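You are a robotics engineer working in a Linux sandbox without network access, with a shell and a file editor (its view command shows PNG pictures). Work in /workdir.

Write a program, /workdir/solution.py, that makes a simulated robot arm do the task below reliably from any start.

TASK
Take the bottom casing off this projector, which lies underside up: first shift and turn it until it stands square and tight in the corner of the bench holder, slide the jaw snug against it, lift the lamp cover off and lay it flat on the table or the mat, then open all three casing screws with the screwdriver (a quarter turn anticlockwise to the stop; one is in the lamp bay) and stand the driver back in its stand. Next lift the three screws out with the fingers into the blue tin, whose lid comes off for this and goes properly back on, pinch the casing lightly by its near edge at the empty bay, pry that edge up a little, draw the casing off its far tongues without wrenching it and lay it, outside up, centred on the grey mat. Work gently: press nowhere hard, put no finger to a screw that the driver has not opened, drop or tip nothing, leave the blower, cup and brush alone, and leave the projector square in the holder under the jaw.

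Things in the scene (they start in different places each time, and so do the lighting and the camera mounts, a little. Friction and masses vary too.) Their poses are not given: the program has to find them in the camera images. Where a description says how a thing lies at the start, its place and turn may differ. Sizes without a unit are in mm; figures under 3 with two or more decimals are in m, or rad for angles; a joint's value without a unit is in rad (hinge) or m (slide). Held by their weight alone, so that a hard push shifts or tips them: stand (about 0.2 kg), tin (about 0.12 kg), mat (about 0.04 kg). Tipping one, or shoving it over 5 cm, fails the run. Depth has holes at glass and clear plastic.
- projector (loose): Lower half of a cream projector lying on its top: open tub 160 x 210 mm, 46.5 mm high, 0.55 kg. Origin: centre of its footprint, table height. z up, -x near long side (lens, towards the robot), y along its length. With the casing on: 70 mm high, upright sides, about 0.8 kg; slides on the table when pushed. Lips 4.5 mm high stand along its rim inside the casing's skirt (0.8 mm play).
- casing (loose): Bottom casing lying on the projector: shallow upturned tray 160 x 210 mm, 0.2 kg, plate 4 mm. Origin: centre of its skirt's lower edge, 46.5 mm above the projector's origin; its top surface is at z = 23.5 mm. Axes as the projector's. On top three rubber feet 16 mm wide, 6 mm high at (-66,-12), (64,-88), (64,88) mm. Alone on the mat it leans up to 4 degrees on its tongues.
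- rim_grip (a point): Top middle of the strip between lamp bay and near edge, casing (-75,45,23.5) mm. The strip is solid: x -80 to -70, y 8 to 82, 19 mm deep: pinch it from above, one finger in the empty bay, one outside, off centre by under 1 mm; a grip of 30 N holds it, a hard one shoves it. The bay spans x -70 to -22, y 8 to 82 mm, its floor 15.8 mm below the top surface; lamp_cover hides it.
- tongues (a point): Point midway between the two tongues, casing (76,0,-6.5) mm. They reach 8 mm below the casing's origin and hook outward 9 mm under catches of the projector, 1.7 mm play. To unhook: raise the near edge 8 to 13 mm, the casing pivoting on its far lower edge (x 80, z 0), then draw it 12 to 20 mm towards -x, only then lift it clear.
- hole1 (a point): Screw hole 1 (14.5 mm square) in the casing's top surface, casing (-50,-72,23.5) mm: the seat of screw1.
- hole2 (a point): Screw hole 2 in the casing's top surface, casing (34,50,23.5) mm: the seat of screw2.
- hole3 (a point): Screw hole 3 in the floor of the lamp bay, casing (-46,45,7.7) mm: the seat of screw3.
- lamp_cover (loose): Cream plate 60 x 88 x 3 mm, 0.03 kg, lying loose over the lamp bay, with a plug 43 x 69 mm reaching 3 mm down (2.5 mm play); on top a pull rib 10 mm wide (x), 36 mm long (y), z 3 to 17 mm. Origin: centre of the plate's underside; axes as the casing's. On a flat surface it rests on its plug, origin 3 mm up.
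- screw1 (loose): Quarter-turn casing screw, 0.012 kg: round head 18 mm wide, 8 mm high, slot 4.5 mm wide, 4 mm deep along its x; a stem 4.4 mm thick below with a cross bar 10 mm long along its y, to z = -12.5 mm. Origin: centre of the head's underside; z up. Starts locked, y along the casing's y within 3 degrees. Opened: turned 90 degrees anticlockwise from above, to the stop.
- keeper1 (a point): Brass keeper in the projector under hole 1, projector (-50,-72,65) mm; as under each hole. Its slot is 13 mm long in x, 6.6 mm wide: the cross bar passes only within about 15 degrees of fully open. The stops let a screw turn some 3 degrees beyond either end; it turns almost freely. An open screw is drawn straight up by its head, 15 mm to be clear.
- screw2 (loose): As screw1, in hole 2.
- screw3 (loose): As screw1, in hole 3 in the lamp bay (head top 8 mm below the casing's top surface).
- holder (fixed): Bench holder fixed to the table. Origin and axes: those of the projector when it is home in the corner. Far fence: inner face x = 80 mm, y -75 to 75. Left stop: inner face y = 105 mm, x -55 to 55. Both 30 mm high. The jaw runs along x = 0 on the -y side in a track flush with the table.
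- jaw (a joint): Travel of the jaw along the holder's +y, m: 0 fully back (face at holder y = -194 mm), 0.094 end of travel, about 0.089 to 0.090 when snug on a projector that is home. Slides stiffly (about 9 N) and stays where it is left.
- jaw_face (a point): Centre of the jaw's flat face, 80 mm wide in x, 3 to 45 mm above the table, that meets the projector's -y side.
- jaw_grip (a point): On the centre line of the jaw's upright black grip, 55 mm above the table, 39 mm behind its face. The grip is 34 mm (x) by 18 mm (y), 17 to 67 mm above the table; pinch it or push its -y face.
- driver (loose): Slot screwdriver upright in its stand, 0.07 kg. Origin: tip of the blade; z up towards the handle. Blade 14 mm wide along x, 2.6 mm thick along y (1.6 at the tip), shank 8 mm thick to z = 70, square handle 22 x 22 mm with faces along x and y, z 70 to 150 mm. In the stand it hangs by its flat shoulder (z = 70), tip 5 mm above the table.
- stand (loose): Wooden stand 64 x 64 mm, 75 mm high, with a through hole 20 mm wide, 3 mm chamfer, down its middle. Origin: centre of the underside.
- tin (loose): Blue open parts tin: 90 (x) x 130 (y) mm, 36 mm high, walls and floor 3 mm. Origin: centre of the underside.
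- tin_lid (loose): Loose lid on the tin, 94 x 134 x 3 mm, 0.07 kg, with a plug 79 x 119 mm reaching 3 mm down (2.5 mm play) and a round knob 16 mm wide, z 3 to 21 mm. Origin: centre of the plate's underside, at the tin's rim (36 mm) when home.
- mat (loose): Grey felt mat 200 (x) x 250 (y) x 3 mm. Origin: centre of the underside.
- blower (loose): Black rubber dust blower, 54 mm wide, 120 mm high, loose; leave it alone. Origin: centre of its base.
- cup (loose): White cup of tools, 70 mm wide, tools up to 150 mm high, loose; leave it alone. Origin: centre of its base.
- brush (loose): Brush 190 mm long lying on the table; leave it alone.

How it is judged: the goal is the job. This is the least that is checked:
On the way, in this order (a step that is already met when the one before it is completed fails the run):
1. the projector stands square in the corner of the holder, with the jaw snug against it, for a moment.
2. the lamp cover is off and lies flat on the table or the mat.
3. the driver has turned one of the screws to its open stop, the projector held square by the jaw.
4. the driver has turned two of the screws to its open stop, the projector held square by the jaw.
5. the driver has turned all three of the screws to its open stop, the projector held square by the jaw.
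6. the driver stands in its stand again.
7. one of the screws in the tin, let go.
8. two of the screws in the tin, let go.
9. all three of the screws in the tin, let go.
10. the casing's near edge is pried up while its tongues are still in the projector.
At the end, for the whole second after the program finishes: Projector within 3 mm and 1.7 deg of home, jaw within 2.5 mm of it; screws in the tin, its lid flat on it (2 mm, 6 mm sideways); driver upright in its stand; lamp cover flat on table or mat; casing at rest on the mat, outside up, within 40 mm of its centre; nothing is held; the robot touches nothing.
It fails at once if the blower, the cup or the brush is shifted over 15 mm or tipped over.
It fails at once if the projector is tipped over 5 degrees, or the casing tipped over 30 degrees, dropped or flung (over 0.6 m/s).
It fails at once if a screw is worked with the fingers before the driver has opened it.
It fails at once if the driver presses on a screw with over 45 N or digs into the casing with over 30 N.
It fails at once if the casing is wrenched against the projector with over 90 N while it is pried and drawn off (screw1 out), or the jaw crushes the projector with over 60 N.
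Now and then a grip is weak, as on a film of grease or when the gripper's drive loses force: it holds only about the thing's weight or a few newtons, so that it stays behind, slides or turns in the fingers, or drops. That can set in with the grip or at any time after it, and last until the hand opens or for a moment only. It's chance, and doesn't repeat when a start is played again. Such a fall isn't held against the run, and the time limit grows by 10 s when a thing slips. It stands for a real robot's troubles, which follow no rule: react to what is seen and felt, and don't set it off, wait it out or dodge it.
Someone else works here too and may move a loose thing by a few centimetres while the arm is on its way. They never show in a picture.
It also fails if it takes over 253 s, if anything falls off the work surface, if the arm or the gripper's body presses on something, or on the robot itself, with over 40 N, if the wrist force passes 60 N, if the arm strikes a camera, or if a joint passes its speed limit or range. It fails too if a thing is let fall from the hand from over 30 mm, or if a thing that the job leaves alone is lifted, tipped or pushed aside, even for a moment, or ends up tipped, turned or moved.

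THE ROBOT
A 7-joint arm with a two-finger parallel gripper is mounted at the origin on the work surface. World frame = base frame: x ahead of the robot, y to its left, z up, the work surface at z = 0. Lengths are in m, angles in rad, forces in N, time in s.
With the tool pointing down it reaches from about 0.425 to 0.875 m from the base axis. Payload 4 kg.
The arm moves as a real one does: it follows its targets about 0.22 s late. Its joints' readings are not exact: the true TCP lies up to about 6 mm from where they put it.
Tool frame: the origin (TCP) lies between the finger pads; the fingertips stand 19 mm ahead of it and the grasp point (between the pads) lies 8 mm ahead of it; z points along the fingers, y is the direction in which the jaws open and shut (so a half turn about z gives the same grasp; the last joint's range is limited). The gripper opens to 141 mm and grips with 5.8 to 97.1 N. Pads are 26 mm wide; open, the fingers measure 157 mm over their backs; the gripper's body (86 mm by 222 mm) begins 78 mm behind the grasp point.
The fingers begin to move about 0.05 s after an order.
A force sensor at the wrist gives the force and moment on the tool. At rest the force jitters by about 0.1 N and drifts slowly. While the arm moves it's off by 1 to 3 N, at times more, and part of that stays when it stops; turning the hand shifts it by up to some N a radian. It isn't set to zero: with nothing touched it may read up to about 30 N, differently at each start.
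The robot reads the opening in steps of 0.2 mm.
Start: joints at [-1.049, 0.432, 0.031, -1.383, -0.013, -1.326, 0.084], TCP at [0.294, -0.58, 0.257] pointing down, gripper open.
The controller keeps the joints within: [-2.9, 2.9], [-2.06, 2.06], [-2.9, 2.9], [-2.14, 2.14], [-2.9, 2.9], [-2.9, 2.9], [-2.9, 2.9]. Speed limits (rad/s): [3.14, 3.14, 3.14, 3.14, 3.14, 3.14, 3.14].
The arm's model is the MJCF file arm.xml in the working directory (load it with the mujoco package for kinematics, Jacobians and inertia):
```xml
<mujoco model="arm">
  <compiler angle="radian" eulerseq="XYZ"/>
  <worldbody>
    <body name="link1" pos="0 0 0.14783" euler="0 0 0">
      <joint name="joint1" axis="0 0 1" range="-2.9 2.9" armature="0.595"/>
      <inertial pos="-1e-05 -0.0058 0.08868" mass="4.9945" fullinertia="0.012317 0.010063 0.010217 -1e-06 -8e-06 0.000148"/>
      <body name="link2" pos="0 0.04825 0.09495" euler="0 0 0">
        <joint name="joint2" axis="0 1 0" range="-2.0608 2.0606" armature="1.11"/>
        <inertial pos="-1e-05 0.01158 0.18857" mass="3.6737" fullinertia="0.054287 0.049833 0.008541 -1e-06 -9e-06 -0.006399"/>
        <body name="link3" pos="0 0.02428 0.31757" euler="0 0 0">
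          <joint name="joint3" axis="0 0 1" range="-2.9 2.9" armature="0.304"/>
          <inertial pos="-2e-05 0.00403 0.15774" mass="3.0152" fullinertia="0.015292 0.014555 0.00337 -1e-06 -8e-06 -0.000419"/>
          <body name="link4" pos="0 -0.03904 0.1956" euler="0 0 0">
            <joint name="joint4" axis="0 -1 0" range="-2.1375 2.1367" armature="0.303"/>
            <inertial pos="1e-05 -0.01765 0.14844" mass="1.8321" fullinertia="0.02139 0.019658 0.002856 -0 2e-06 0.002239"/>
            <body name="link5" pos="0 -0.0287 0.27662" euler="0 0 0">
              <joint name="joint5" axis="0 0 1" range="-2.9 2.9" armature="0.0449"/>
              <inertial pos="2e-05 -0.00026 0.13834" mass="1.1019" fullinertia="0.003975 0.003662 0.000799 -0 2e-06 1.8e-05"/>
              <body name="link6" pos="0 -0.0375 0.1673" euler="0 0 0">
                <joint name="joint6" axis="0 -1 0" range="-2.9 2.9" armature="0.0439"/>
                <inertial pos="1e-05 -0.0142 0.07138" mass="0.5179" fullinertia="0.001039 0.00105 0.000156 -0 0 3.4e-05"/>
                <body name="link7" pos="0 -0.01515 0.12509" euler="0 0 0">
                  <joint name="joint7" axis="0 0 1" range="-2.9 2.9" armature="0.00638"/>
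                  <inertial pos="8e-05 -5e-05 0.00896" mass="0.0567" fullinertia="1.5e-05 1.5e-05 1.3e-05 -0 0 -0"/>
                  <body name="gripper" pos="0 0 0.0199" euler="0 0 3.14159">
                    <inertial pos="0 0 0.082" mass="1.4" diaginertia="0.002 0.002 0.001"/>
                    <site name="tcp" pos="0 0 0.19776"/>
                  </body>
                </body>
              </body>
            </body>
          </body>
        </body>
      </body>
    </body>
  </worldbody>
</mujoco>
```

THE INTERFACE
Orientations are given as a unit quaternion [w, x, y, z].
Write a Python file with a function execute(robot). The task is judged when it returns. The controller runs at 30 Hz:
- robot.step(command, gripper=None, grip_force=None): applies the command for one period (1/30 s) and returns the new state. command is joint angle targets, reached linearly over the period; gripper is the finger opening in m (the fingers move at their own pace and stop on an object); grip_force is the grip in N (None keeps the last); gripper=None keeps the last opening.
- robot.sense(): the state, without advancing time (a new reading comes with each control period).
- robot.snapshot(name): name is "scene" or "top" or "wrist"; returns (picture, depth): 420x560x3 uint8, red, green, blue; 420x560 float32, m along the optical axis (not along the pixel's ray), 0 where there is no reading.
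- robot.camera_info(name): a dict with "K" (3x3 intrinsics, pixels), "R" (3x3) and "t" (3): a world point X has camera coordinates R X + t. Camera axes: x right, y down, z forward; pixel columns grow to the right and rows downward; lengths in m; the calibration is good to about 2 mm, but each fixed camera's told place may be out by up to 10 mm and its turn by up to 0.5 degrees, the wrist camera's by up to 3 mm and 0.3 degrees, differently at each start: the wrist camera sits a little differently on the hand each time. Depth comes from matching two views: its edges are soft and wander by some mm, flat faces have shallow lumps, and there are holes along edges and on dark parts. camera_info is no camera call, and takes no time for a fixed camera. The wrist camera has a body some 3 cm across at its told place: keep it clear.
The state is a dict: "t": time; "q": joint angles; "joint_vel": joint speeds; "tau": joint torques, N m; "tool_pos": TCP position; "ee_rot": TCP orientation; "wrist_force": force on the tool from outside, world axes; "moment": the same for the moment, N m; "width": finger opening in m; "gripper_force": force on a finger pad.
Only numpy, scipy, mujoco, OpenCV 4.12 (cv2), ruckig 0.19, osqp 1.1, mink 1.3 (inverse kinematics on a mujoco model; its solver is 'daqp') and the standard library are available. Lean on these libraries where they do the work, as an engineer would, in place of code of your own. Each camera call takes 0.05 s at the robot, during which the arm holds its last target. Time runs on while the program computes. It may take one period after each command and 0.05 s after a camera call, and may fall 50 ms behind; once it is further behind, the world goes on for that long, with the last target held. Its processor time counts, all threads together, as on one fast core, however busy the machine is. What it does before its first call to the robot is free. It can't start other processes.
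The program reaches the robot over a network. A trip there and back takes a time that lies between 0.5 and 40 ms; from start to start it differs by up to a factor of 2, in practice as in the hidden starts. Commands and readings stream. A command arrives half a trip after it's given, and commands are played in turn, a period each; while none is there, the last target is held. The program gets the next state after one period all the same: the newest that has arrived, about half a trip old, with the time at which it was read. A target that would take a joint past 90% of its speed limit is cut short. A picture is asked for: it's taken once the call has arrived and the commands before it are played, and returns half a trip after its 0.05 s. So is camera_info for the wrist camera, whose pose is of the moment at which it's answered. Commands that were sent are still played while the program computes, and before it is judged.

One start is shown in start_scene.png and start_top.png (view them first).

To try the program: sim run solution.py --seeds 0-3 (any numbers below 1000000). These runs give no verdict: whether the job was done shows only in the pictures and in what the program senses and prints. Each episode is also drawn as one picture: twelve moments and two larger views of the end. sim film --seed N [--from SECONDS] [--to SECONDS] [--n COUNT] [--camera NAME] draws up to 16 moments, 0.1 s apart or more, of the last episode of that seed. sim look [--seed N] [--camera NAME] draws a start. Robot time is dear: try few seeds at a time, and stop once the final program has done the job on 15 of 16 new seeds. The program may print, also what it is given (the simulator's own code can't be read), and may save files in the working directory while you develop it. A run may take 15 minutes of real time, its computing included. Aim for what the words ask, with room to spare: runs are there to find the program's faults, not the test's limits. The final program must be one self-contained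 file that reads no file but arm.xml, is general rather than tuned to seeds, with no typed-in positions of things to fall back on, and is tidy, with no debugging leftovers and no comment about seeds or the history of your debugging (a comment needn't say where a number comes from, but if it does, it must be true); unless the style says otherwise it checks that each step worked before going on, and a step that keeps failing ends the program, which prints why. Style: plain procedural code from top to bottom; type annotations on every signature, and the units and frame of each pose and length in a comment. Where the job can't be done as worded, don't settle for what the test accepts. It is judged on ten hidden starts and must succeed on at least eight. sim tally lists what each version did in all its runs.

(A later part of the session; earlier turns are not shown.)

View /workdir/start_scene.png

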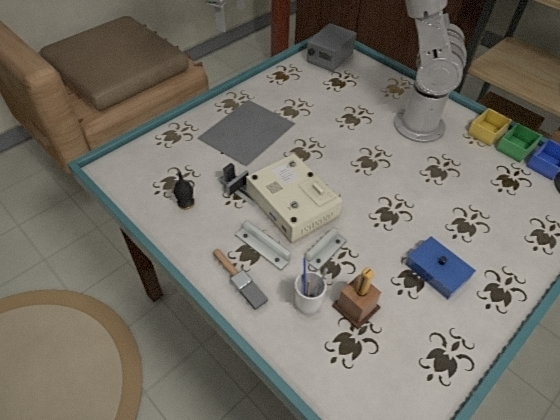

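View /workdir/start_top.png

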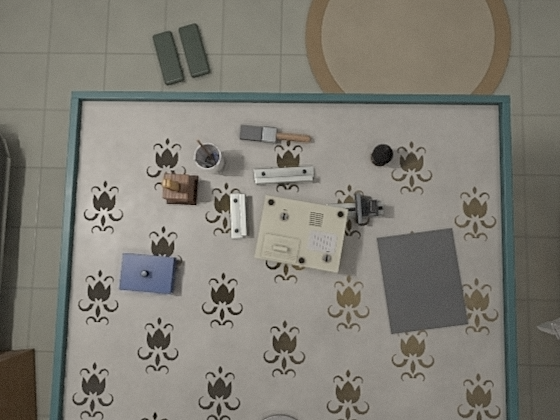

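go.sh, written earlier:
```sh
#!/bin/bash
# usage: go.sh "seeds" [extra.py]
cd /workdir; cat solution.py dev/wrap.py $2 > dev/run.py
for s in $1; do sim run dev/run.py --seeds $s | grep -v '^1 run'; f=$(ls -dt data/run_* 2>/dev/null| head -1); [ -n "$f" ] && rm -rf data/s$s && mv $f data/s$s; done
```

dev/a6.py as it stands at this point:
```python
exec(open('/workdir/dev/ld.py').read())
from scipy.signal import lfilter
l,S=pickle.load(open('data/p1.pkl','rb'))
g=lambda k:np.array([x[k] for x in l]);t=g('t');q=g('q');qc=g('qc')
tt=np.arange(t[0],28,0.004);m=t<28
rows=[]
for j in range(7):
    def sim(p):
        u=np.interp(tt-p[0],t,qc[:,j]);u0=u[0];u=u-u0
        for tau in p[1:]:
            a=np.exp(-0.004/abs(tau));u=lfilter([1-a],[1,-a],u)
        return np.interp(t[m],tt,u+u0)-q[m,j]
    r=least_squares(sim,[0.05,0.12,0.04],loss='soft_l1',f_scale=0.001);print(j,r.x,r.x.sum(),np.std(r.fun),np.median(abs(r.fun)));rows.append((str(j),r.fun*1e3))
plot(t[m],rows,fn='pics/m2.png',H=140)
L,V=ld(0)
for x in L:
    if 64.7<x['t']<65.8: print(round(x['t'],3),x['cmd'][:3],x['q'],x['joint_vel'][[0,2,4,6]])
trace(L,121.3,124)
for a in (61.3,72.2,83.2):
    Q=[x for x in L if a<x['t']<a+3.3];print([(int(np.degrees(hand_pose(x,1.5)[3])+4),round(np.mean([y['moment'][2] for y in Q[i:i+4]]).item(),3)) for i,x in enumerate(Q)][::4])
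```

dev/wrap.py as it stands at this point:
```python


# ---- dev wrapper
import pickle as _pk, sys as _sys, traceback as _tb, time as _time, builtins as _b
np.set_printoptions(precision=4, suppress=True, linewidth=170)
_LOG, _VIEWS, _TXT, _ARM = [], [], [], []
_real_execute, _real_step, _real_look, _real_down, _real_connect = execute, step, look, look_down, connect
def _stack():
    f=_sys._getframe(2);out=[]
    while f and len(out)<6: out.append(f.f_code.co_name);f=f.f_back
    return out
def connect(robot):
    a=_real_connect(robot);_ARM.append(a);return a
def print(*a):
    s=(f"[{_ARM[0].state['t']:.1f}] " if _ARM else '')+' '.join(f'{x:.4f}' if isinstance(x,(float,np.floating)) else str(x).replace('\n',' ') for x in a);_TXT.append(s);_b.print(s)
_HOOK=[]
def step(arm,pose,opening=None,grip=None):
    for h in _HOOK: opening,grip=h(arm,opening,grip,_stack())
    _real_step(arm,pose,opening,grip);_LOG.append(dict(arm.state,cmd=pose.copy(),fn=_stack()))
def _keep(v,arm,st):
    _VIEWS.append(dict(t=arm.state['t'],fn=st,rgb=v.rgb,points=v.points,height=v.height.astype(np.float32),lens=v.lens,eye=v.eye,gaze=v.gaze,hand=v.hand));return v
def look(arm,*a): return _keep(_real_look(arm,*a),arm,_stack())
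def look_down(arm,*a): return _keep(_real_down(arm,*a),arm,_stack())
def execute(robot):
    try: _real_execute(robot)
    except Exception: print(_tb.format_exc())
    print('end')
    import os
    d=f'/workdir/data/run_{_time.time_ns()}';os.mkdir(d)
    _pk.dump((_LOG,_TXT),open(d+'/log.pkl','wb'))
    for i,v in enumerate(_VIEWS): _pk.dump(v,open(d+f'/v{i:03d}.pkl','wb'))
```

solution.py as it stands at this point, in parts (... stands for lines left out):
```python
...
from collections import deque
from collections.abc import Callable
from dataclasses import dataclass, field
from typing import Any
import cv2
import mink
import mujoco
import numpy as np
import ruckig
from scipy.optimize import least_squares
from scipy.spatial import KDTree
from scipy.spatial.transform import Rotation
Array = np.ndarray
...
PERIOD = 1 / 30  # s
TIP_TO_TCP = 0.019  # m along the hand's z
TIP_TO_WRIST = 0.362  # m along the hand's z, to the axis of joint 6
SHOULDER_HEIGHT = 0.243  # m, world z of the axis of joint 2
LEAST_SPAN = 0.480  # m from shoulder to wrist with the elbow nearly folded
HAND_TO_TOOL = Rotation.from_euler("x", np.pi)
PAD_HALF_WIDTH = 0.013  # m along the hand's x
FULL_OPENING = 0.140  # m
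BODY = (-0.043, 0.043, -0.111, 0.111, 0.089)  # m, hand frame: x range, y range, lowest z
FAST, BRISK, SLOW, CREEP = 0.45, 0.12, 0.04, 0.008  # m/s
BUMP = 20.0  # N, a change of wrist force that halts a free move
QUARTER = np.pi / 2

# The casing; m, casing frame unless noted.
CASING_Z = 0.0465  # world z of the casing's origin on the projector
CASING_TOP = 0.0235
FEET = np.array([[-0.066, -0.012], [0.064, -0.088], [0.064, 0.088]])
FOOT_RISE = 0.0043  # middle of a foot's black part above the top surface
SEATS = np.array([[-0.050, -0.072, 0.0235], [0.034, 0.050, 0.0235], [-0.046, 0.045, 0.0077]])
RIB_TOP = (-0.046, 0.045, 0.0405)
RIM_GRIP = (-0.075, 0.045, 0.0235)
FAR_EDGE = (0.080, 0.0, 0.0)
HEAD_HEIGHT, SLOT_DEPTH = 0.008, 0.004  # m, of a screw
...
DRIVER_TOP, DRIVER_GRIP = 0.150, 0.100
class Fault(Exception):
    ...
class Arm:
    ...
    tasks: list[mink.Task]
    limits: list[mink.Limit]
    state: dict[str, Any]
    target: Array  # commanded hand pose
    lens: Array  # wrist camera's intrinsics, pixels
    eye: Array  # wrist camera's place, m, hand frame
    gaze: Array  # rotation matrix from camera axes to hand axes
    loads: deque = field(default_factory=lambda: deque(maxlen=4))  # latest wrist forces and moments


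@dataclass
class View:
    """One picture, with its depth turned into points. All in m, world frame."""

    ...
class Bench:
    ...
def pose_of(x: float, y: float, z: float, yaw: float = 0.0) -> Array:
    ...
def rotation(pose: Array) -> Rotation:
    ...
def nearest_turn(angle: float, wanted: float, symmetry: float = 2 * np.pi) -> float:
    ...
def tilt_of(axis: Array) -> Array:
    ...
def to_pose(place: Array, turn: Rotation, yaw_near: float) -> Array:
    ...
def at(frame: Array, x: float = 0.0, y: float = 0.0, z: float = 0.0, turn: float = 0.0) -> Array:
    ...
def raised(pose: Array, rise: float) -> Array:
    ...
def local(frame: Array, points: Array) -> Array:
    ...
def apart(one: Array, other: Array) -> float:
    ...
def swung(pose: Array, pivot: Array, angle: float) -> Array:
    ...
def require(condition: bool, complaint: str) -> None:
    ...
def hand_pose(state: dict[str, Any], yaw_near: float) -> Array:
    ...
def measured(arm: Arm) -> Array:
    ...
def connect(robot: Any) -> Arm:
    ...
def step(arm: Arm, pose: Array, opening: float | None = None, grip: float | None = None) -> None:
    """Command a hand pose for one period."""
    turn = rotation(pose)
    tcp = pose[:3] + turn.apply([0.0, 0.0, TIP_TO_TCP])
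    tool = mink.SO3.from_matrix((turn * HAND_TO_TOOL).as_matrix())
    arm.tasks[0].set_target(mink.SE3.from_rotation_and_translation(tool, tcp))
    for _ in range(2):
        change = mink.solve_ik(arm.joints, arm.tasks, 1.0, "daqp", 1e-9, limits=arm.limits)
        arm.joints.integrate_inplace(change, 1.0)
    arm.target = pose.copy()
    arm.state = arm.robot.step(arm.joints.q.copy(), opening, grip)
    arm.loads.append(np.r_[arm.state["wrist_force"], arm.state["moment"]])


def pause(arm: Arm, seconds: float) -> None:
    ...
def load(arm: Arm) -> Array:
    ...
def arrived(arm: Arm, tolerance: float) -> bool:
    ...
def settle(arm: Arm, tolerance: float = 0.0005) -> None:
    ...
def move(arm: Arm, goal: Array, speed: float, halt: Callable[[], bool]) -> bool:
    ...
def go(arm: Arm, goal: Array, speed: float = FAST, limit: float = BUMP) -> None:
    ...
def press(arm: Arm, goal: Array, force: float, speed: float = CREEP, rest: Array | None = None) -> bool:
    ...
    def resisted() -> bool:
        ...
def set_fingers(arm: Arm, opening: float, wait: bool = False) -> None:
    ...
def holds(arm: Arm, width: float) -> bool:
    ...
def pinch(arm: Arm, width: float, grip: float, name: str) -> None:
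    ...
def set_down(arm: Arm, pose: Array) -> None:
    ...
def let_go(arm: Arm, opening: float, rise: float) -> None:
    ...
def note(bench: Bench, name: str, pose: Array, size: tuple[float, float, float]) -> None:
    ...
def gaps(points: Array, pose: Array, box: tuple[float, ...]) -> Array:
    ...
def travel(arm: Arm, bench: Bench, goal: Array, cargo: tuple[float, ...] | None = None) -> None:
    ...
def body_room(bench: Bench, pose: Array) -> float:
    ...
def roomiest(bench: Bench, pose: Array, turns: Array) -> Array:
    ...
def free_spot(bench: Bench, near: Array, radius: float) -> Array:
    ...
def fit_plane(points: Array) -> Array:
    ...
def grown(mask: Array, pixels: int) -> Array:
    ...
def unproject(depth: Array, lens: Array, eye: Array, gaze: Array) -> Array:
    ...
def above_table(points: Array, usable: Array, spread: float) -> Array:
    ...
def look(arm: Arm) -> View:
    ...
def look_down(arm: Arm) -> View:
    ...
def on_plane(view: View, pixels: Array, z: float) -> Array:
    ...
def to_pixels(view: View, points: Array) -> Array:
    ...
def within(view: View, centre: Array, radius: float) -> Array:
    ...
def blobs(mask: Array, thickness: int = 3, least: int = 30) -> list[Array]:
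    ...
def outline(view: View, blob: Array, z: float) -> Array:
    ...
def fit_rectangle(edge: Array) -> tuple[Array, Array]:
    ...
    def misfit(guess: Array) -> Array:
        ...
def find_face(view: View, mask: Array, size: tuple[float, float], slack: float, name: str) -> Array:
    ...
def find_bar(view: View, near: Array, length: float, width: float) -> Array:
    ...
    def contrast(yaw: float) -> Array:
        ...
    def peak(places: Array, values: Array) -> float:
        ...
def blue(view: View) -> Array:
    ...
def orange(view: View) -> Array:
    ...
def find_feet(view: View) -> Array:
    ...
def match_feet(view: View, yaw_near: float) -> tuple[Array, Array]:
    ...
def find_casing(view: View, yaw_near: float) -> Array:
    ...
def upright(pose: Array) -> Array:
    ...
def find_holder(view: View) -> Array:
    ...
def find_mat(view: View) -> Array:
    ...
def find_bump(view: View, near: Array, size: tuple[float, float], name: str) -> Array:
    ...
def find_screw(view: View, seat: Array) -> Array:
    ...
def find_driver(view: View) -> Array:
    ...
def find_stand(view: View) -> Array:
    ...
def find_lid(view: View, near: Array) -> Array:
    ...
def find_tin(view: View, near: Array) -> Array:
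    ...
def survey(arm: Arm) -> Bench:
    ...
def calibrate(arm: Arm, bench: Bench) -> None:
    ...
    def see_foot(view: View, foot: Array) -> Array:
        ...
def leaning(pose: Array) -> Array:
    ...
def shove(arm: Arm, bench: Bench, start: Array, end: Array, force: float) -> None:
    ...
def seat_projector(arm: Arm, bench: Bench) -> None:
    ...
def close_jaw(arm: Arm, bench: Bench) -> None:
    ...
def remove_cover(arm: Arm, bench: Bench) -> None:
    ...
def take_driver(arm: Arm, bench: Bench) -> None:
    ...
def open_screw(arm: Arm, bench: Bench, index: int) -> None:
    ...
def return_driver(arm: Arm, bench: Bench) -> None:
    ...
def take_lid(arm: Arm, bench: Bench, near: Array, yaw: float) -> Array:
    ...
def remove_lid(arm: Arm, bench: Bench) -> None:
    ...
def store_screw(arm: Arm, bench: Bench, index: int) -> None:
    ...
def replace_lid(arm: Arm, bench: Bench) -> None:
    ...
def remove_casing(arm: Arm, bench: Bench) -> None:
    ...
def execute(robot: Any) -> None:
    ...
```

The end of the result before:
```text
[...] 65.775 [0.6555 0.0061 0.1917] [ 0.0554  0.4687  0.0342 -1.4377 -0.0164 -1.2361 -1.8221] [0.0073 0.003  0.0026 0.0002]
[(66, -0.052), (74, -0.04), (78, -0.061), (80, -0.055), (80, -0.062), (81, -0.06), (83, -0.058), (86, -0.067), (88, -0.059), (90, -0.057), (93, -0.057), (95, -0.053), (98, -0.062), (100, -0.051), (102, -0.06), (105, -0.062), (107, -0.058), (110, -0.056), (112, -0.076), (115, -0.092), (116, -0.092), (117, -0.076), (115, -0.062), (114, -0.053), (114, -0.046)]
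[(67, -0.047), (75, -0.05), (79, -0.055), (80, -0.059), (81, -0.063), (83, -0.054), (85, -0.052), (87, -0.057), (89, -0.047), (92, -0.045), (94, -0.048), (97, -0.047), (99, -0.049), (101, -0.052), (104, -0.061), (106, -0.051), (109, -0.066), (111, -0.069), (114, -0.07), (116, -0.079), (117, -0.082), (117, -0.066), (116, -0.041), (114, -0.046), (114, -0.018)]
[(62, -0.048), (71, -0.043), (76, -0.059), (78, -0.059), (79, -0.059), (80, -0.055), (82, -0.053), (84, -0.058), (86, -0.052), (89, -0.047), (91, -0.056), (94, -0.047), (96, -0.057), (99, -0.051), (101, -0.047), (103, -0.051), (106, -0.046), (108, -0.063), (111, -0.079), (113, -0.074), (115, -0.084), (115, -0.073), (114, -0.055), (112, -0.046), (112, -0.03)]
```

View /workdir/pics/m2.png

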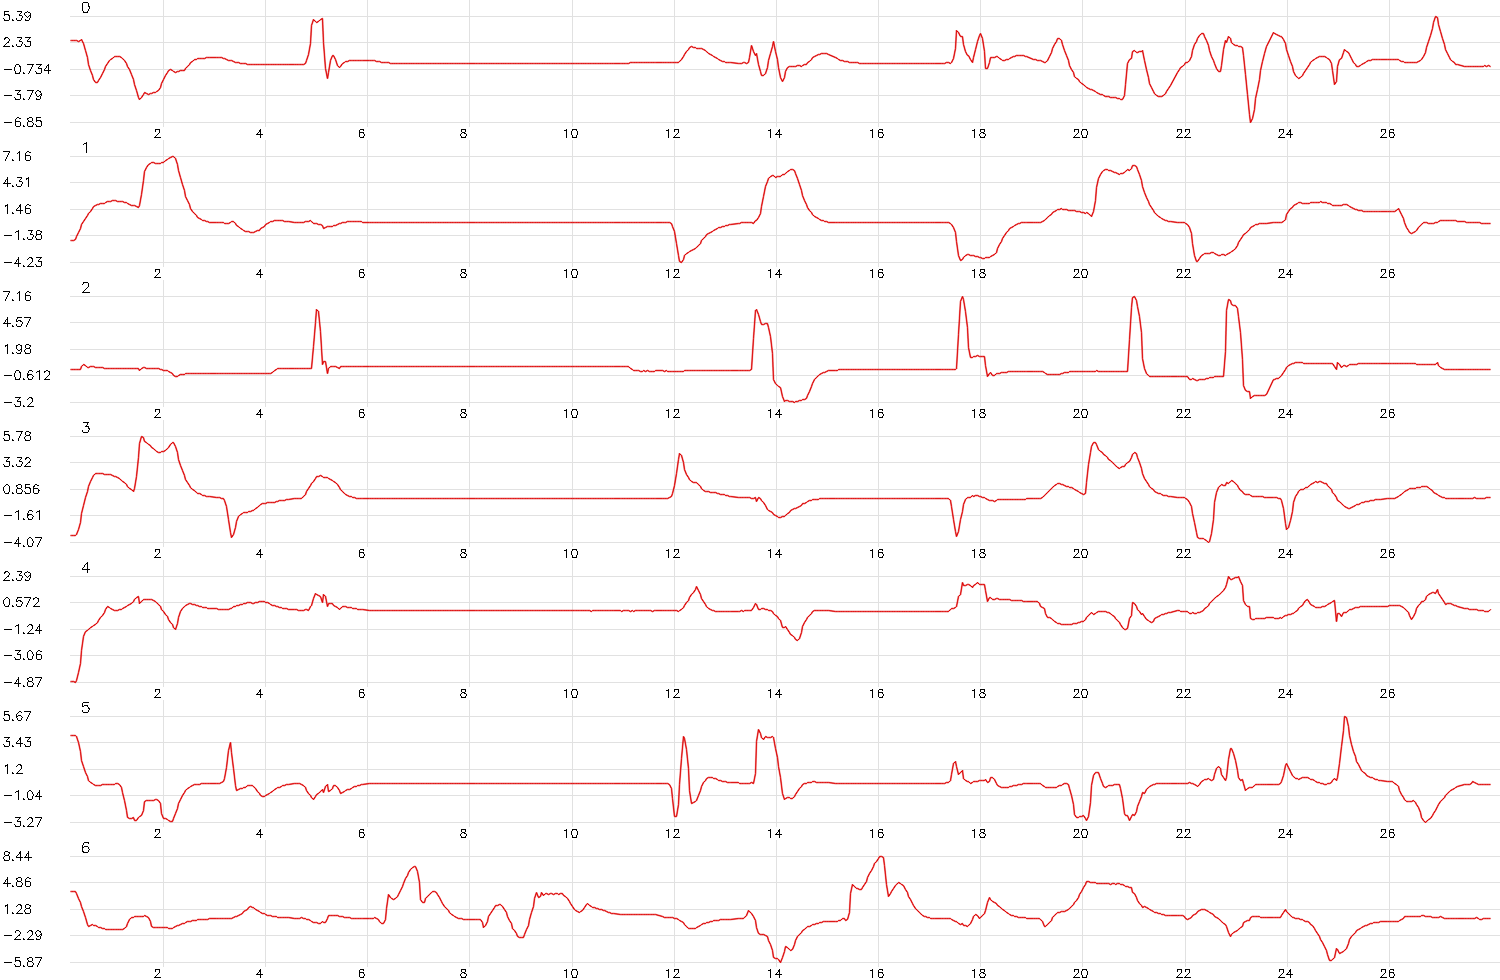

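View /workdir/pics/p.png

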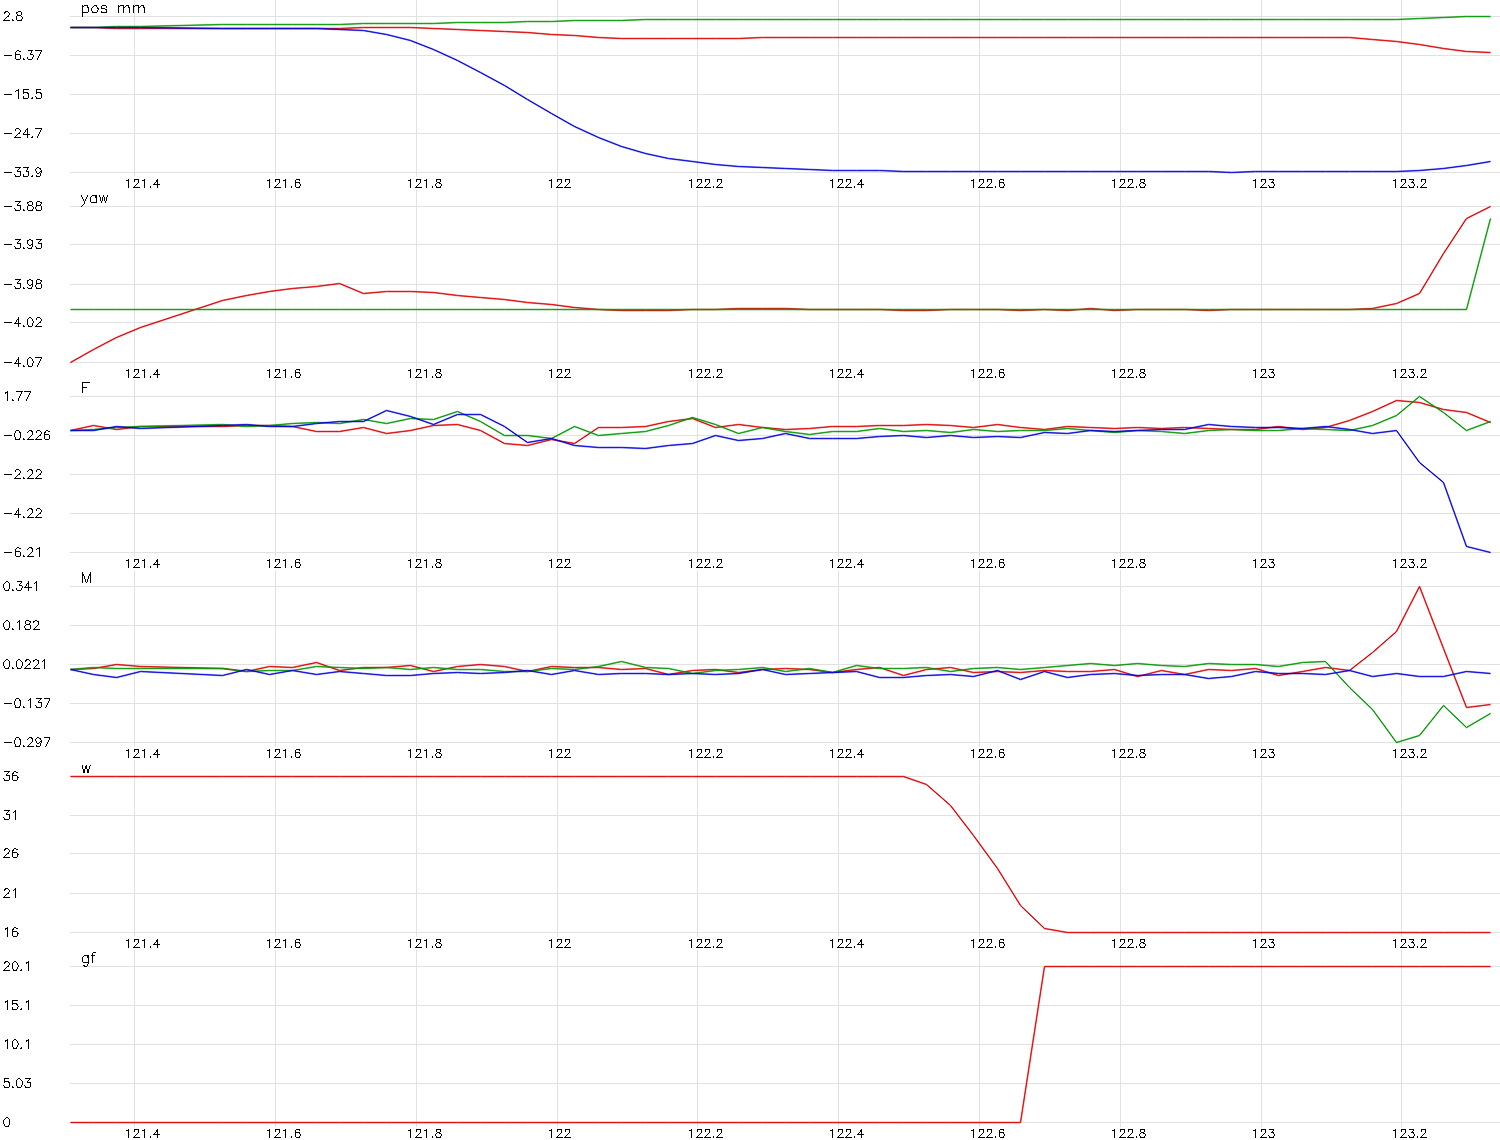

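```bash
cd /workdir; sed -i 's/cmd=pose.copy(),fn/cmd=pose.copy(),qc=arm.joints.q.copy(),fn/' dev/wrap.py; cat > dev/x1.py <<'E'

def _real_execute(robot):
    arm=connect(robot)
    p=pose_of(0.56,-0.3,0.12);go(arm,p);pause(arm,1)
    for v in (0.04,0.015,0.006):
        go(arm,raised(p,-0.02),0.12);pause(arm,1.2);go(arm,raised(p,-0.008),v);pause(arm,0.7);go(arm,p);pause(arm,0.6)
    for b in (0.001,0.002):
        go(arm,raised(p,-0.02-b),0.12);pause(arm,0.6);go(arm,raised(p,-0.02),0.12);pause(arm,1.2);go(arm,p,0.04);pause(arm,0.8)
    for d in (0.001,-0.001,0.004,-0.004,0.016,-0.016):
        go(arm,at(arm.target,y=d),0.04);pause(arm,1.2)
E
dev/go.sh 100 dev/x1.py; cat > dev/a7.py <<'E'
exec(open('/workdir/dev/ld.py').read())
L,V=ld(100);L=[x for x in L if x['t']>2];g=lambda k:np.array([x[k] for x in L]);H=np.array([hand_pose(x,0) for x in L]);C=g('cmd')
q=g('q');qc=g('qc');q0=qc[0]
plot(g('t'),[('z',np.c_[H[:,2],C[:,2]]*1e3),('xy err',np.clip((H-C)[:,:2]*1e3,-4,4))]+[(f'q{j+1}',np.c_[q[:,j]-q0[j],qc[:,j]-q0[j]]*1e3) for j in (0,1,3,5)]+[('tau2',g('tau')[:,1]),('tau4',g('tau')[:,3]),('tau1',g('tau')[:,0])],W=1900,H=170)
E
python dev/a7.py
```

View /workdir/pics/p.png

```text
seed 100: ran (33.39 s)
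  peaks (forces smoothed over 0.04 s; joint_speed as a share of its limit): {'wrist_N': 2.18, 'joint_speed': 0.23}
  printed:
    [32.1] end
seed 100 drawn, picture: /workdir/pics/film_30_100.png
```

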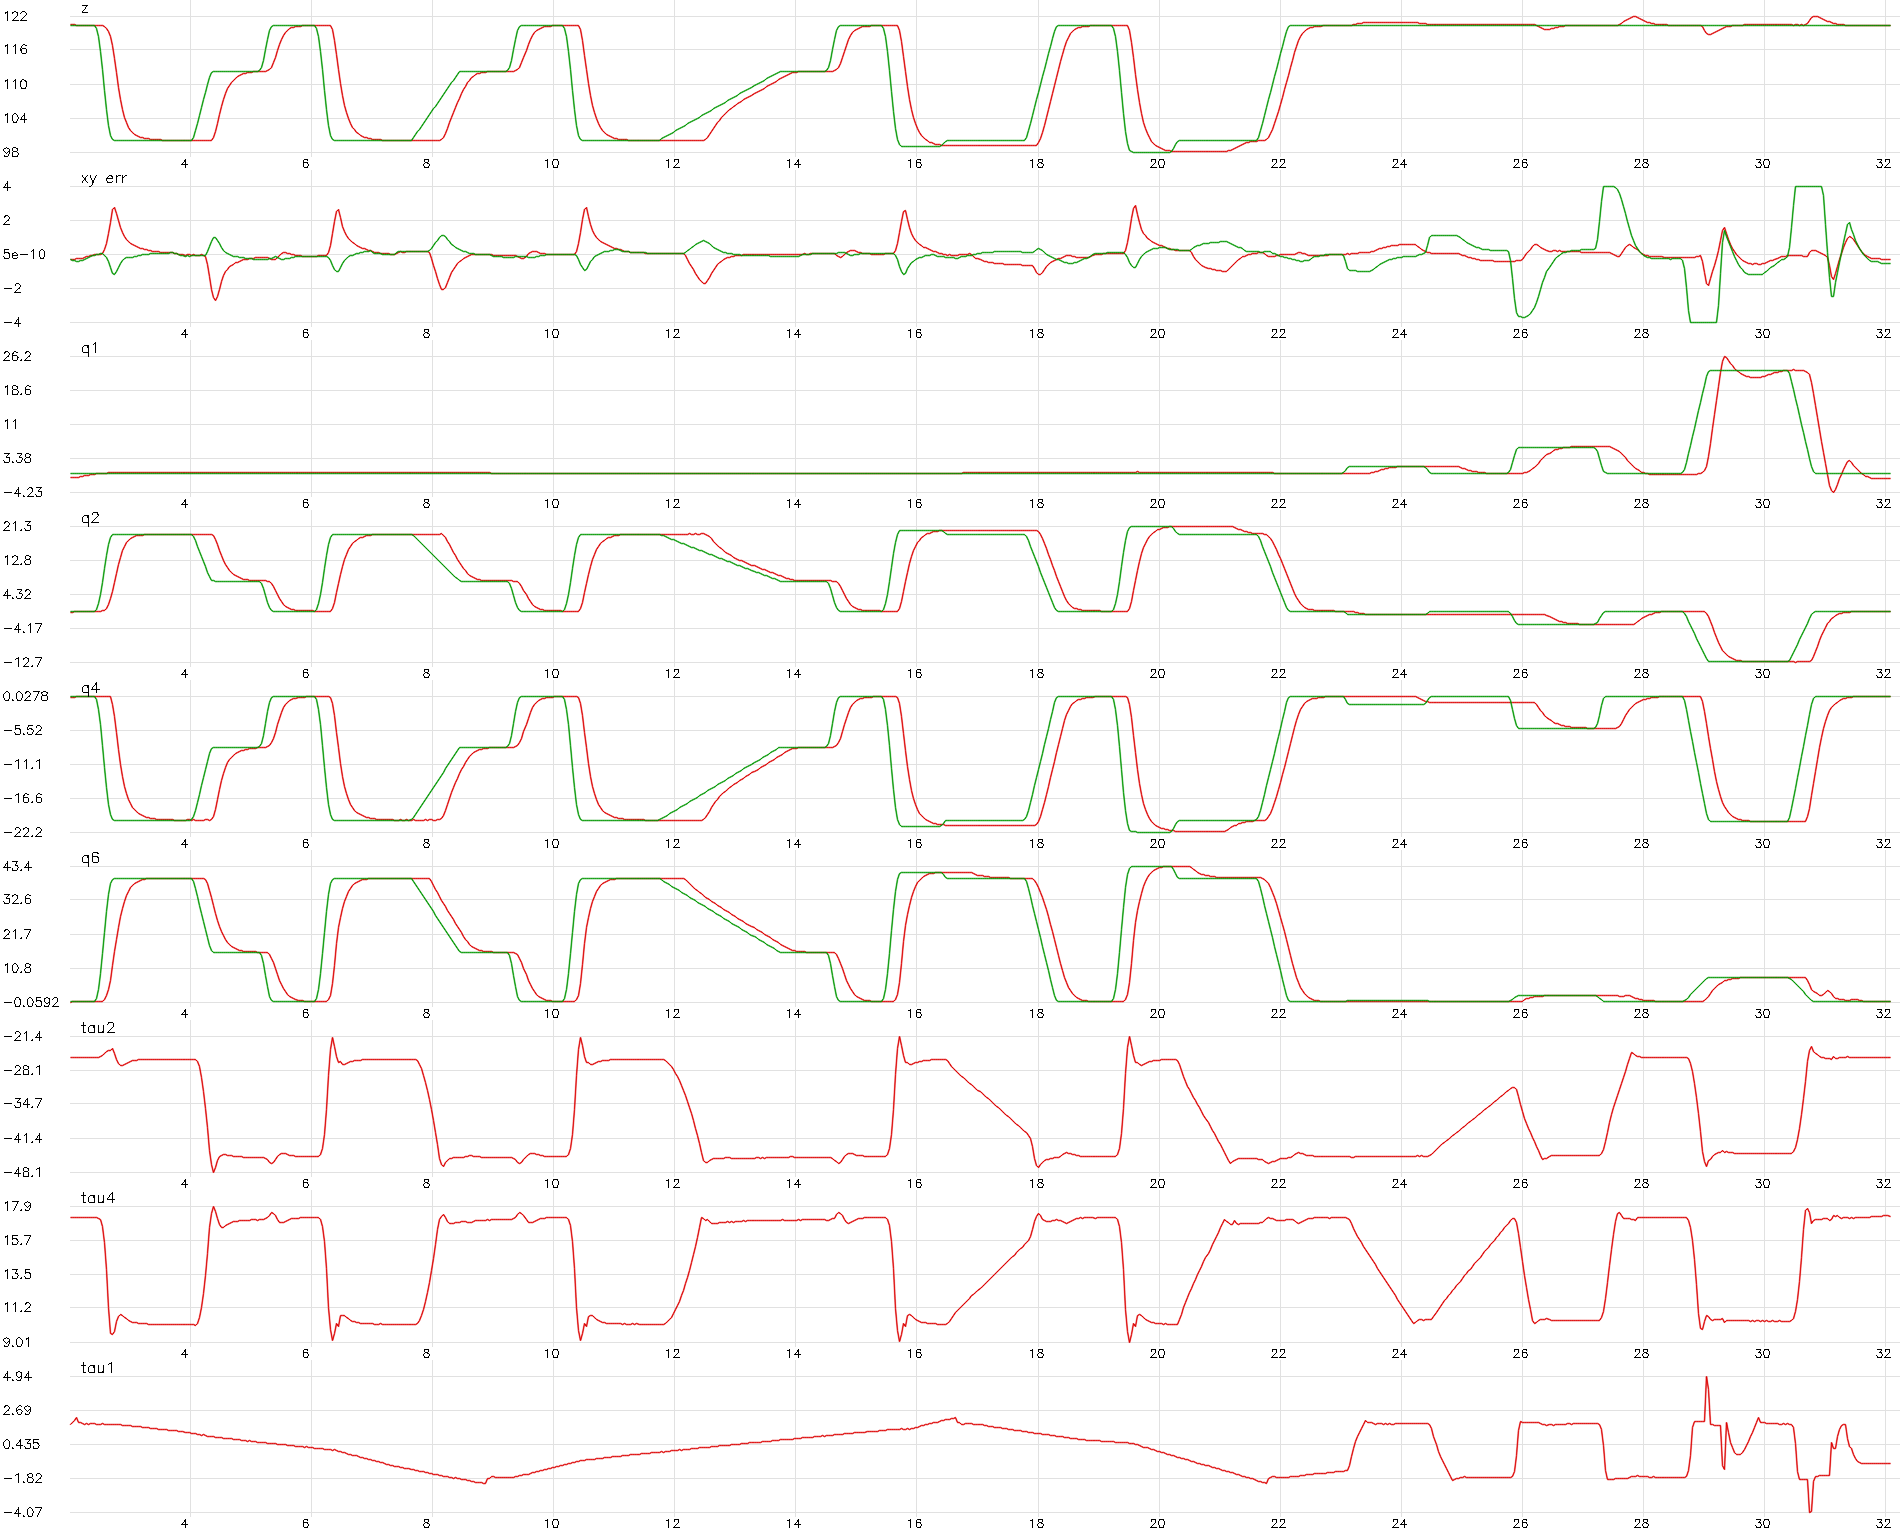

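```bash
cd /workdir; python - <<'E'
s=open('solution.py').read()
s=s.replace('''QUARTER = np.pi / 2
''','''QUARTER = np.pi / 2
STICTION = np.array([0.0, 0.003, 0.0, 0.003, 0.0, 0.0012, 0.0])  # rad of lead that overcomes a joint's friction
SERVO_MEMORY = 0.25  # s in which a joint's servo takes that friction over
''')
s=s.replace('''    loads: deque''','''    heading: Array = field(default_factory=lambda: np.zeros(7))  # -1 to 1, the way each joint last turned
    taken_up: Array = field(default_factory=lambda: np.zeros(7))  # the part of it that the servo has learnt
    loads: deque''')
s=s.replace('''    """Command a hand pose for one period."""
''','''    """Command a hand pose for one period.

    A joint that reverses sticks for a while, which bends the hand's path, so it gets a brief lead.
    """
    before = arm.joints.q.copy()
''')
s=s.replace('''    arm.state = arm.robot.step(arm.joints.q.copy(), opening, grip)
''','''    arm.heading = np.clip(arm.heading + (arm.joints.q - before) / 0.0002, -1.0, 1.0)
    lead = STICTION * (arm.heading - arm.taken_up)
    arm.taken_up += (arm.heading - arm.taken_up) * PERIOD / SERVO_MEMORY
    arm.state = arm.robot.step(arm.joints.q + lead, opening, grip)
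''')
open('solution.py','w').write(s)
E
cat > dev/x1.py <<'E'

def _real_execute(robot):
    arm=connect(robot)
    p=pose_of(0.52,0.0,0.12);go(arm,raised(p,0.05));go(arm,p);pause(arm,0.5)
    for b in ((3,3,1.2),(3,3,0.6),(3.5,3.5,1.2)):
        STICTION[[1,3,5]]=np.array(b)/1e3
        for v in (0.04,0.012):
            go(arm,raised(p,-0.012),0.12);pause(arm,0.9);go(arm,p,v);pause(arm,0.7)
    for b in (0,0.001):
      STICTION[0]=b
      for d,v in ((0.002,0.04),(-0.002,0.04),(0.016,0.02),(-0.016,0.12)):
        go(arm,at(arm.target,y=d),v);pause(arm,1.2)
E
dev/go.sh 101 dev/x1.py; sed -i 's/ld(100)/ld(101)/;s/>2\]/>2.8]/' dev/a7.py; python dev/a7.py
```

View /workdir/pics/p.png

```text
seed 101: ran (33.27 s)
  peaks (forces smoothed over 0.04 s; joint_speed as a share of its limit): {'wrist_N': 1.68, 'joint_speed': 0.3}
  printed:
    [31.9] end
seed 101 drawn, picture: /workdir/pics/film_31_101.png
```

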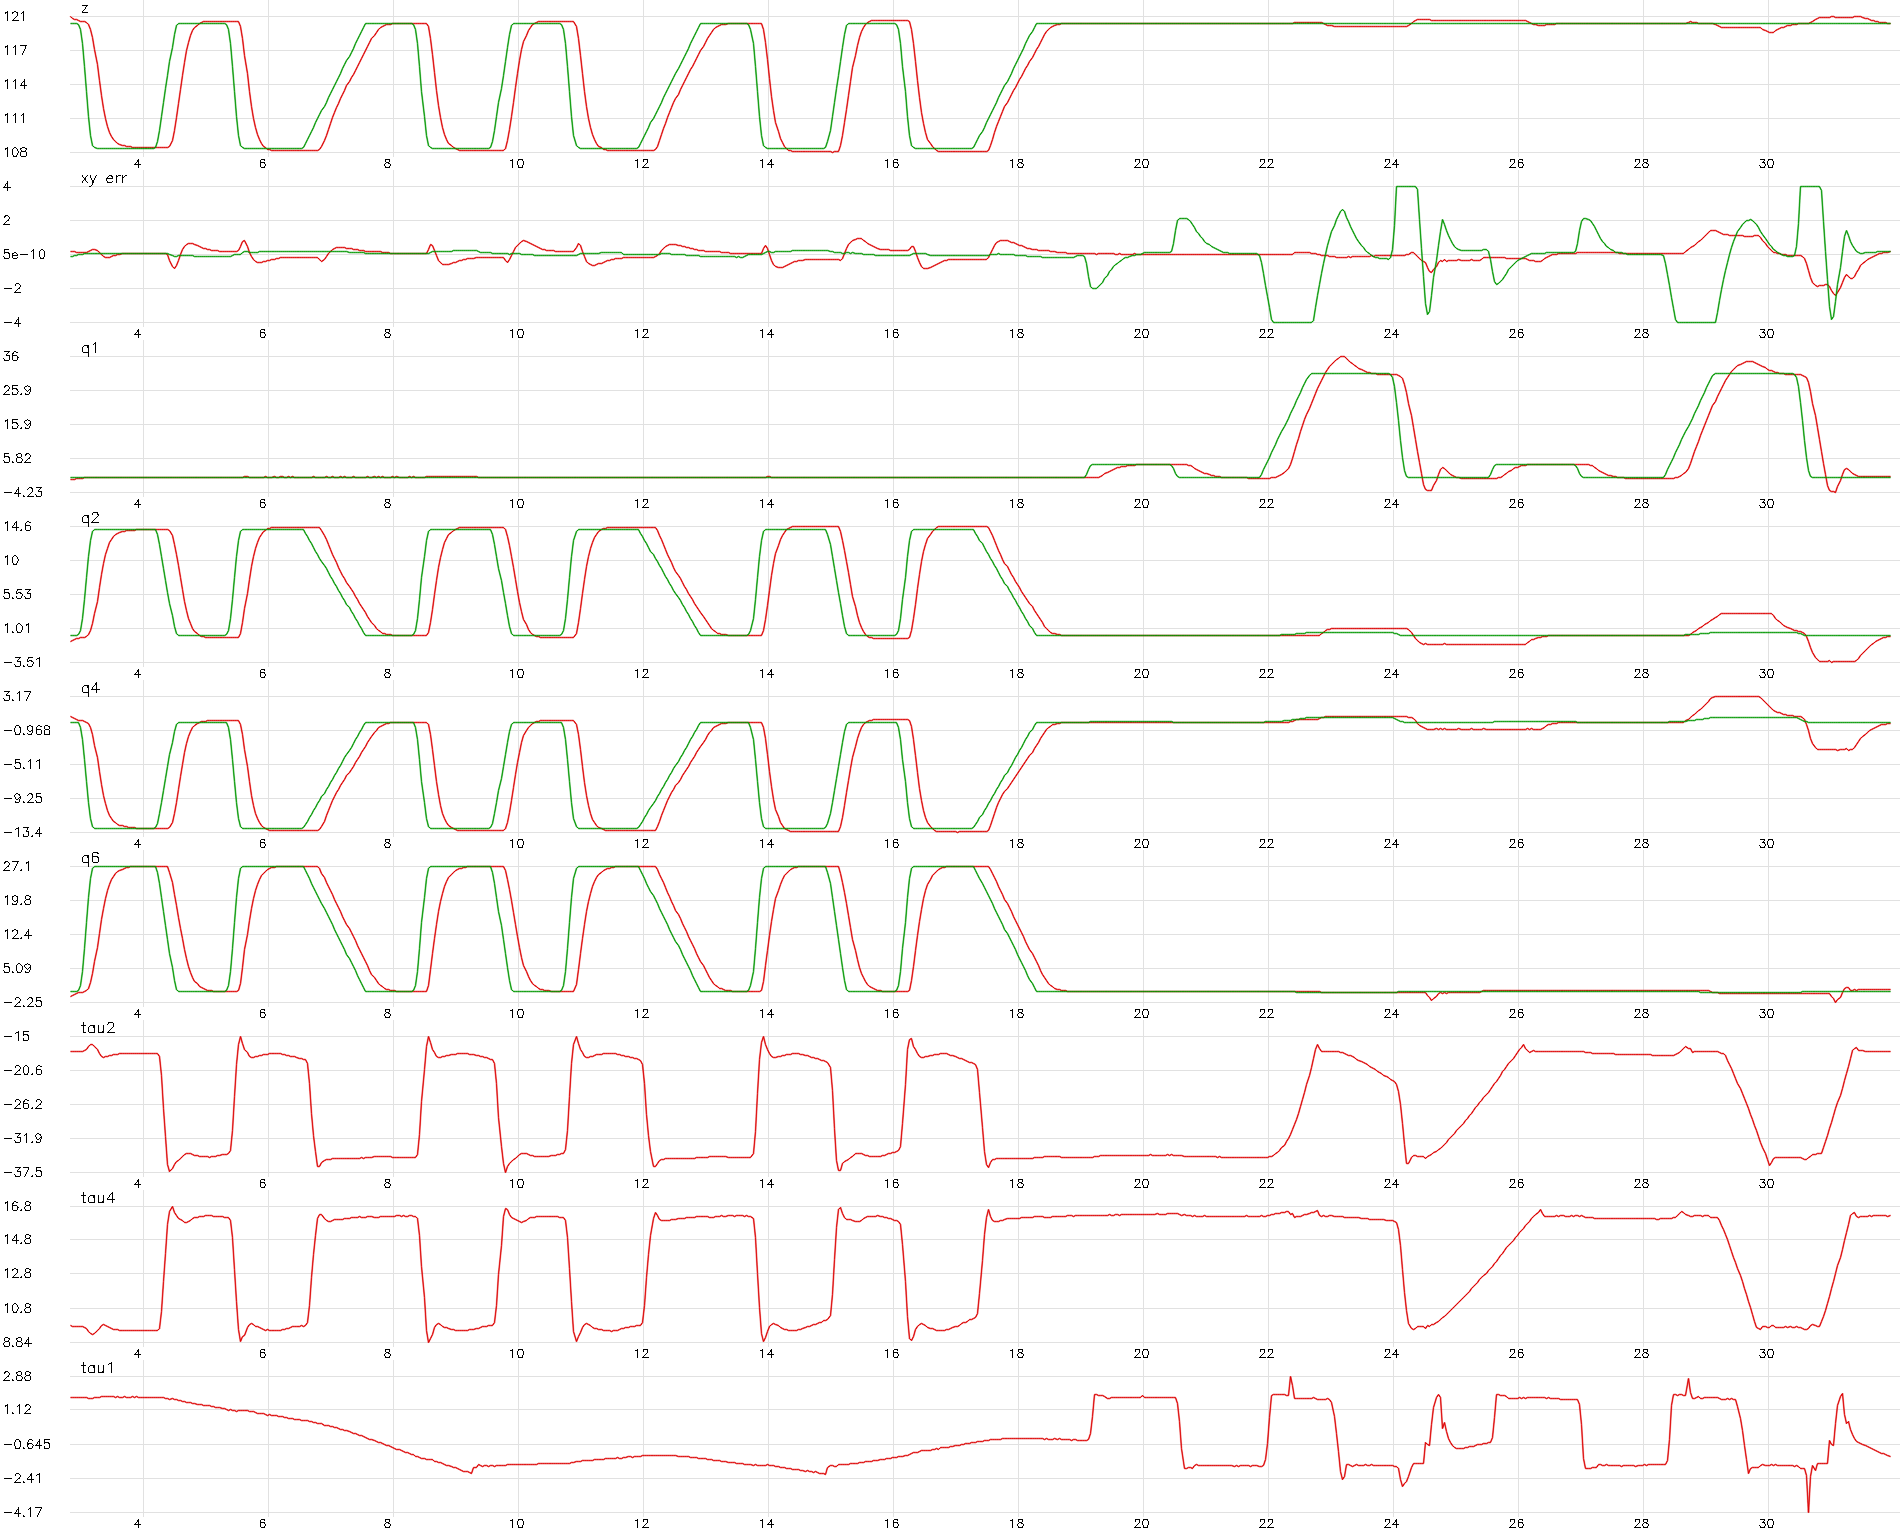

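```bash
cd /workdir; python - <<'E'
exec(open('/workdir/dev/ld.py').read())
L,V=ld(0)
ims=[]
for i in range(13,22):
    v=V[i];P=local(v.hand,v.points)
    r,g,b=cv2.split(v.rgb.astype(np.float32))
    near=(abs(P[...,1])<0.008)&(abs(P[...,0])<0.05)&(P[...,2]>-0.028)&(P[...,2]<0.04)
    f=P[near];pl=fit_plane(f[:,[2,1,0]])
    res=P[...,0]-P[...,2]*pl[0]-P[...,1]*pl[1]-pl[2]
    face=(abs(P[...,1])<0.008)&(abs(res)<0.0012)&(abs(P[...,2])<0.07)
    bl=blobs(face)[0];rows,cols=np.nonzero(bl)
    o=orange(v)&grown(bl,3)
    print(i,near.sum(),pl,np.percentile(P[bl][:,2],[0,0.5,2,98,99.5])*1e3,rows.min(),np.nonzero(o)[0].min())
    sh=(abs(P[...,1])<0.008)&(abs(P[...,0])<0.012)&(P[...,2]<-0.045)&(P[...,2]>-0.08)
    print('   shank',np.median(P[sh],axis=0)*1e3,sh.sum())
    im=v.rgb[190:370,240:350,::-1].copy();im2=im.copy();im2[bl[190:370,240:350]]=(0,255,0);ims.append(cv2.resize(np.hstack([im,im2]),None,fx=2.5,fy=2.5))
mont(ims[:6])
E
```

View /workdir/pics/m.png

```text
13 2069 [-0.0029  0.0078  0.0092] [-26.4025 -23.1444 -20.3057  46.6895  47.2447] 245 242
   shank [  2.2763  -4.1309 -45.9053] 6
14 2060 [-0.0029  0.0271  0.0093] [-25.9276 -23.2896 -20.1136  47.2332  47.9671] 244 241
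   shank [  1.8329  -0.1593 -62.9209] 202
15 2056 [-0.0016  0.0038  0.0093] [-27.0629 -23.9776 -19.7248  46.9512  47.7724] 244 246
   shank [  1.6912   0.1425 -63.584 ] 200
16 2072 [-0.003  -0.0052  0.0093] [-27.447  -24.1662 -20.8521  47.2639  47.7854] 244 245
   shank [  1.7926  -0.2072 -63.8663] 208
17 2062 [-0.0014 -0.0048  0.0092] [-26.4318 -22.9013 -19.5761  47.2923  48.0658] 245 246
   shank [  1.6187  -0.2715 -63.7705] 219
18 2075 [-0.0028  0.0004  0.0093] [-26.2406 -24.0929 -20.3784  46.9704  47.5193] 243 241
   shank [  1.8203   0.2853 -62.8587] 206
19 2068 [-0.0043 -0.0006  0.0092] [-24.6931 -22.3643 -18.5954  47.2771  47.9235] 245 248
   shank [  1.49     0.0298 -63.5324] 218
20 2064 [-0.0016  0.0112  0.0093] [-27.3294 -23.3527 -20.4041  47.1028  47.7962] 244 244
   shank [  1.7857  -0.1407 -64.4451] 186
21 2057 [-0.0045  0.0045  0.0093] [-25.1052 -22.6007 -19.4565  47.4913  48.1148] 245 244
   shank [  1.8237  -0.2148 -64.0454] 223
```

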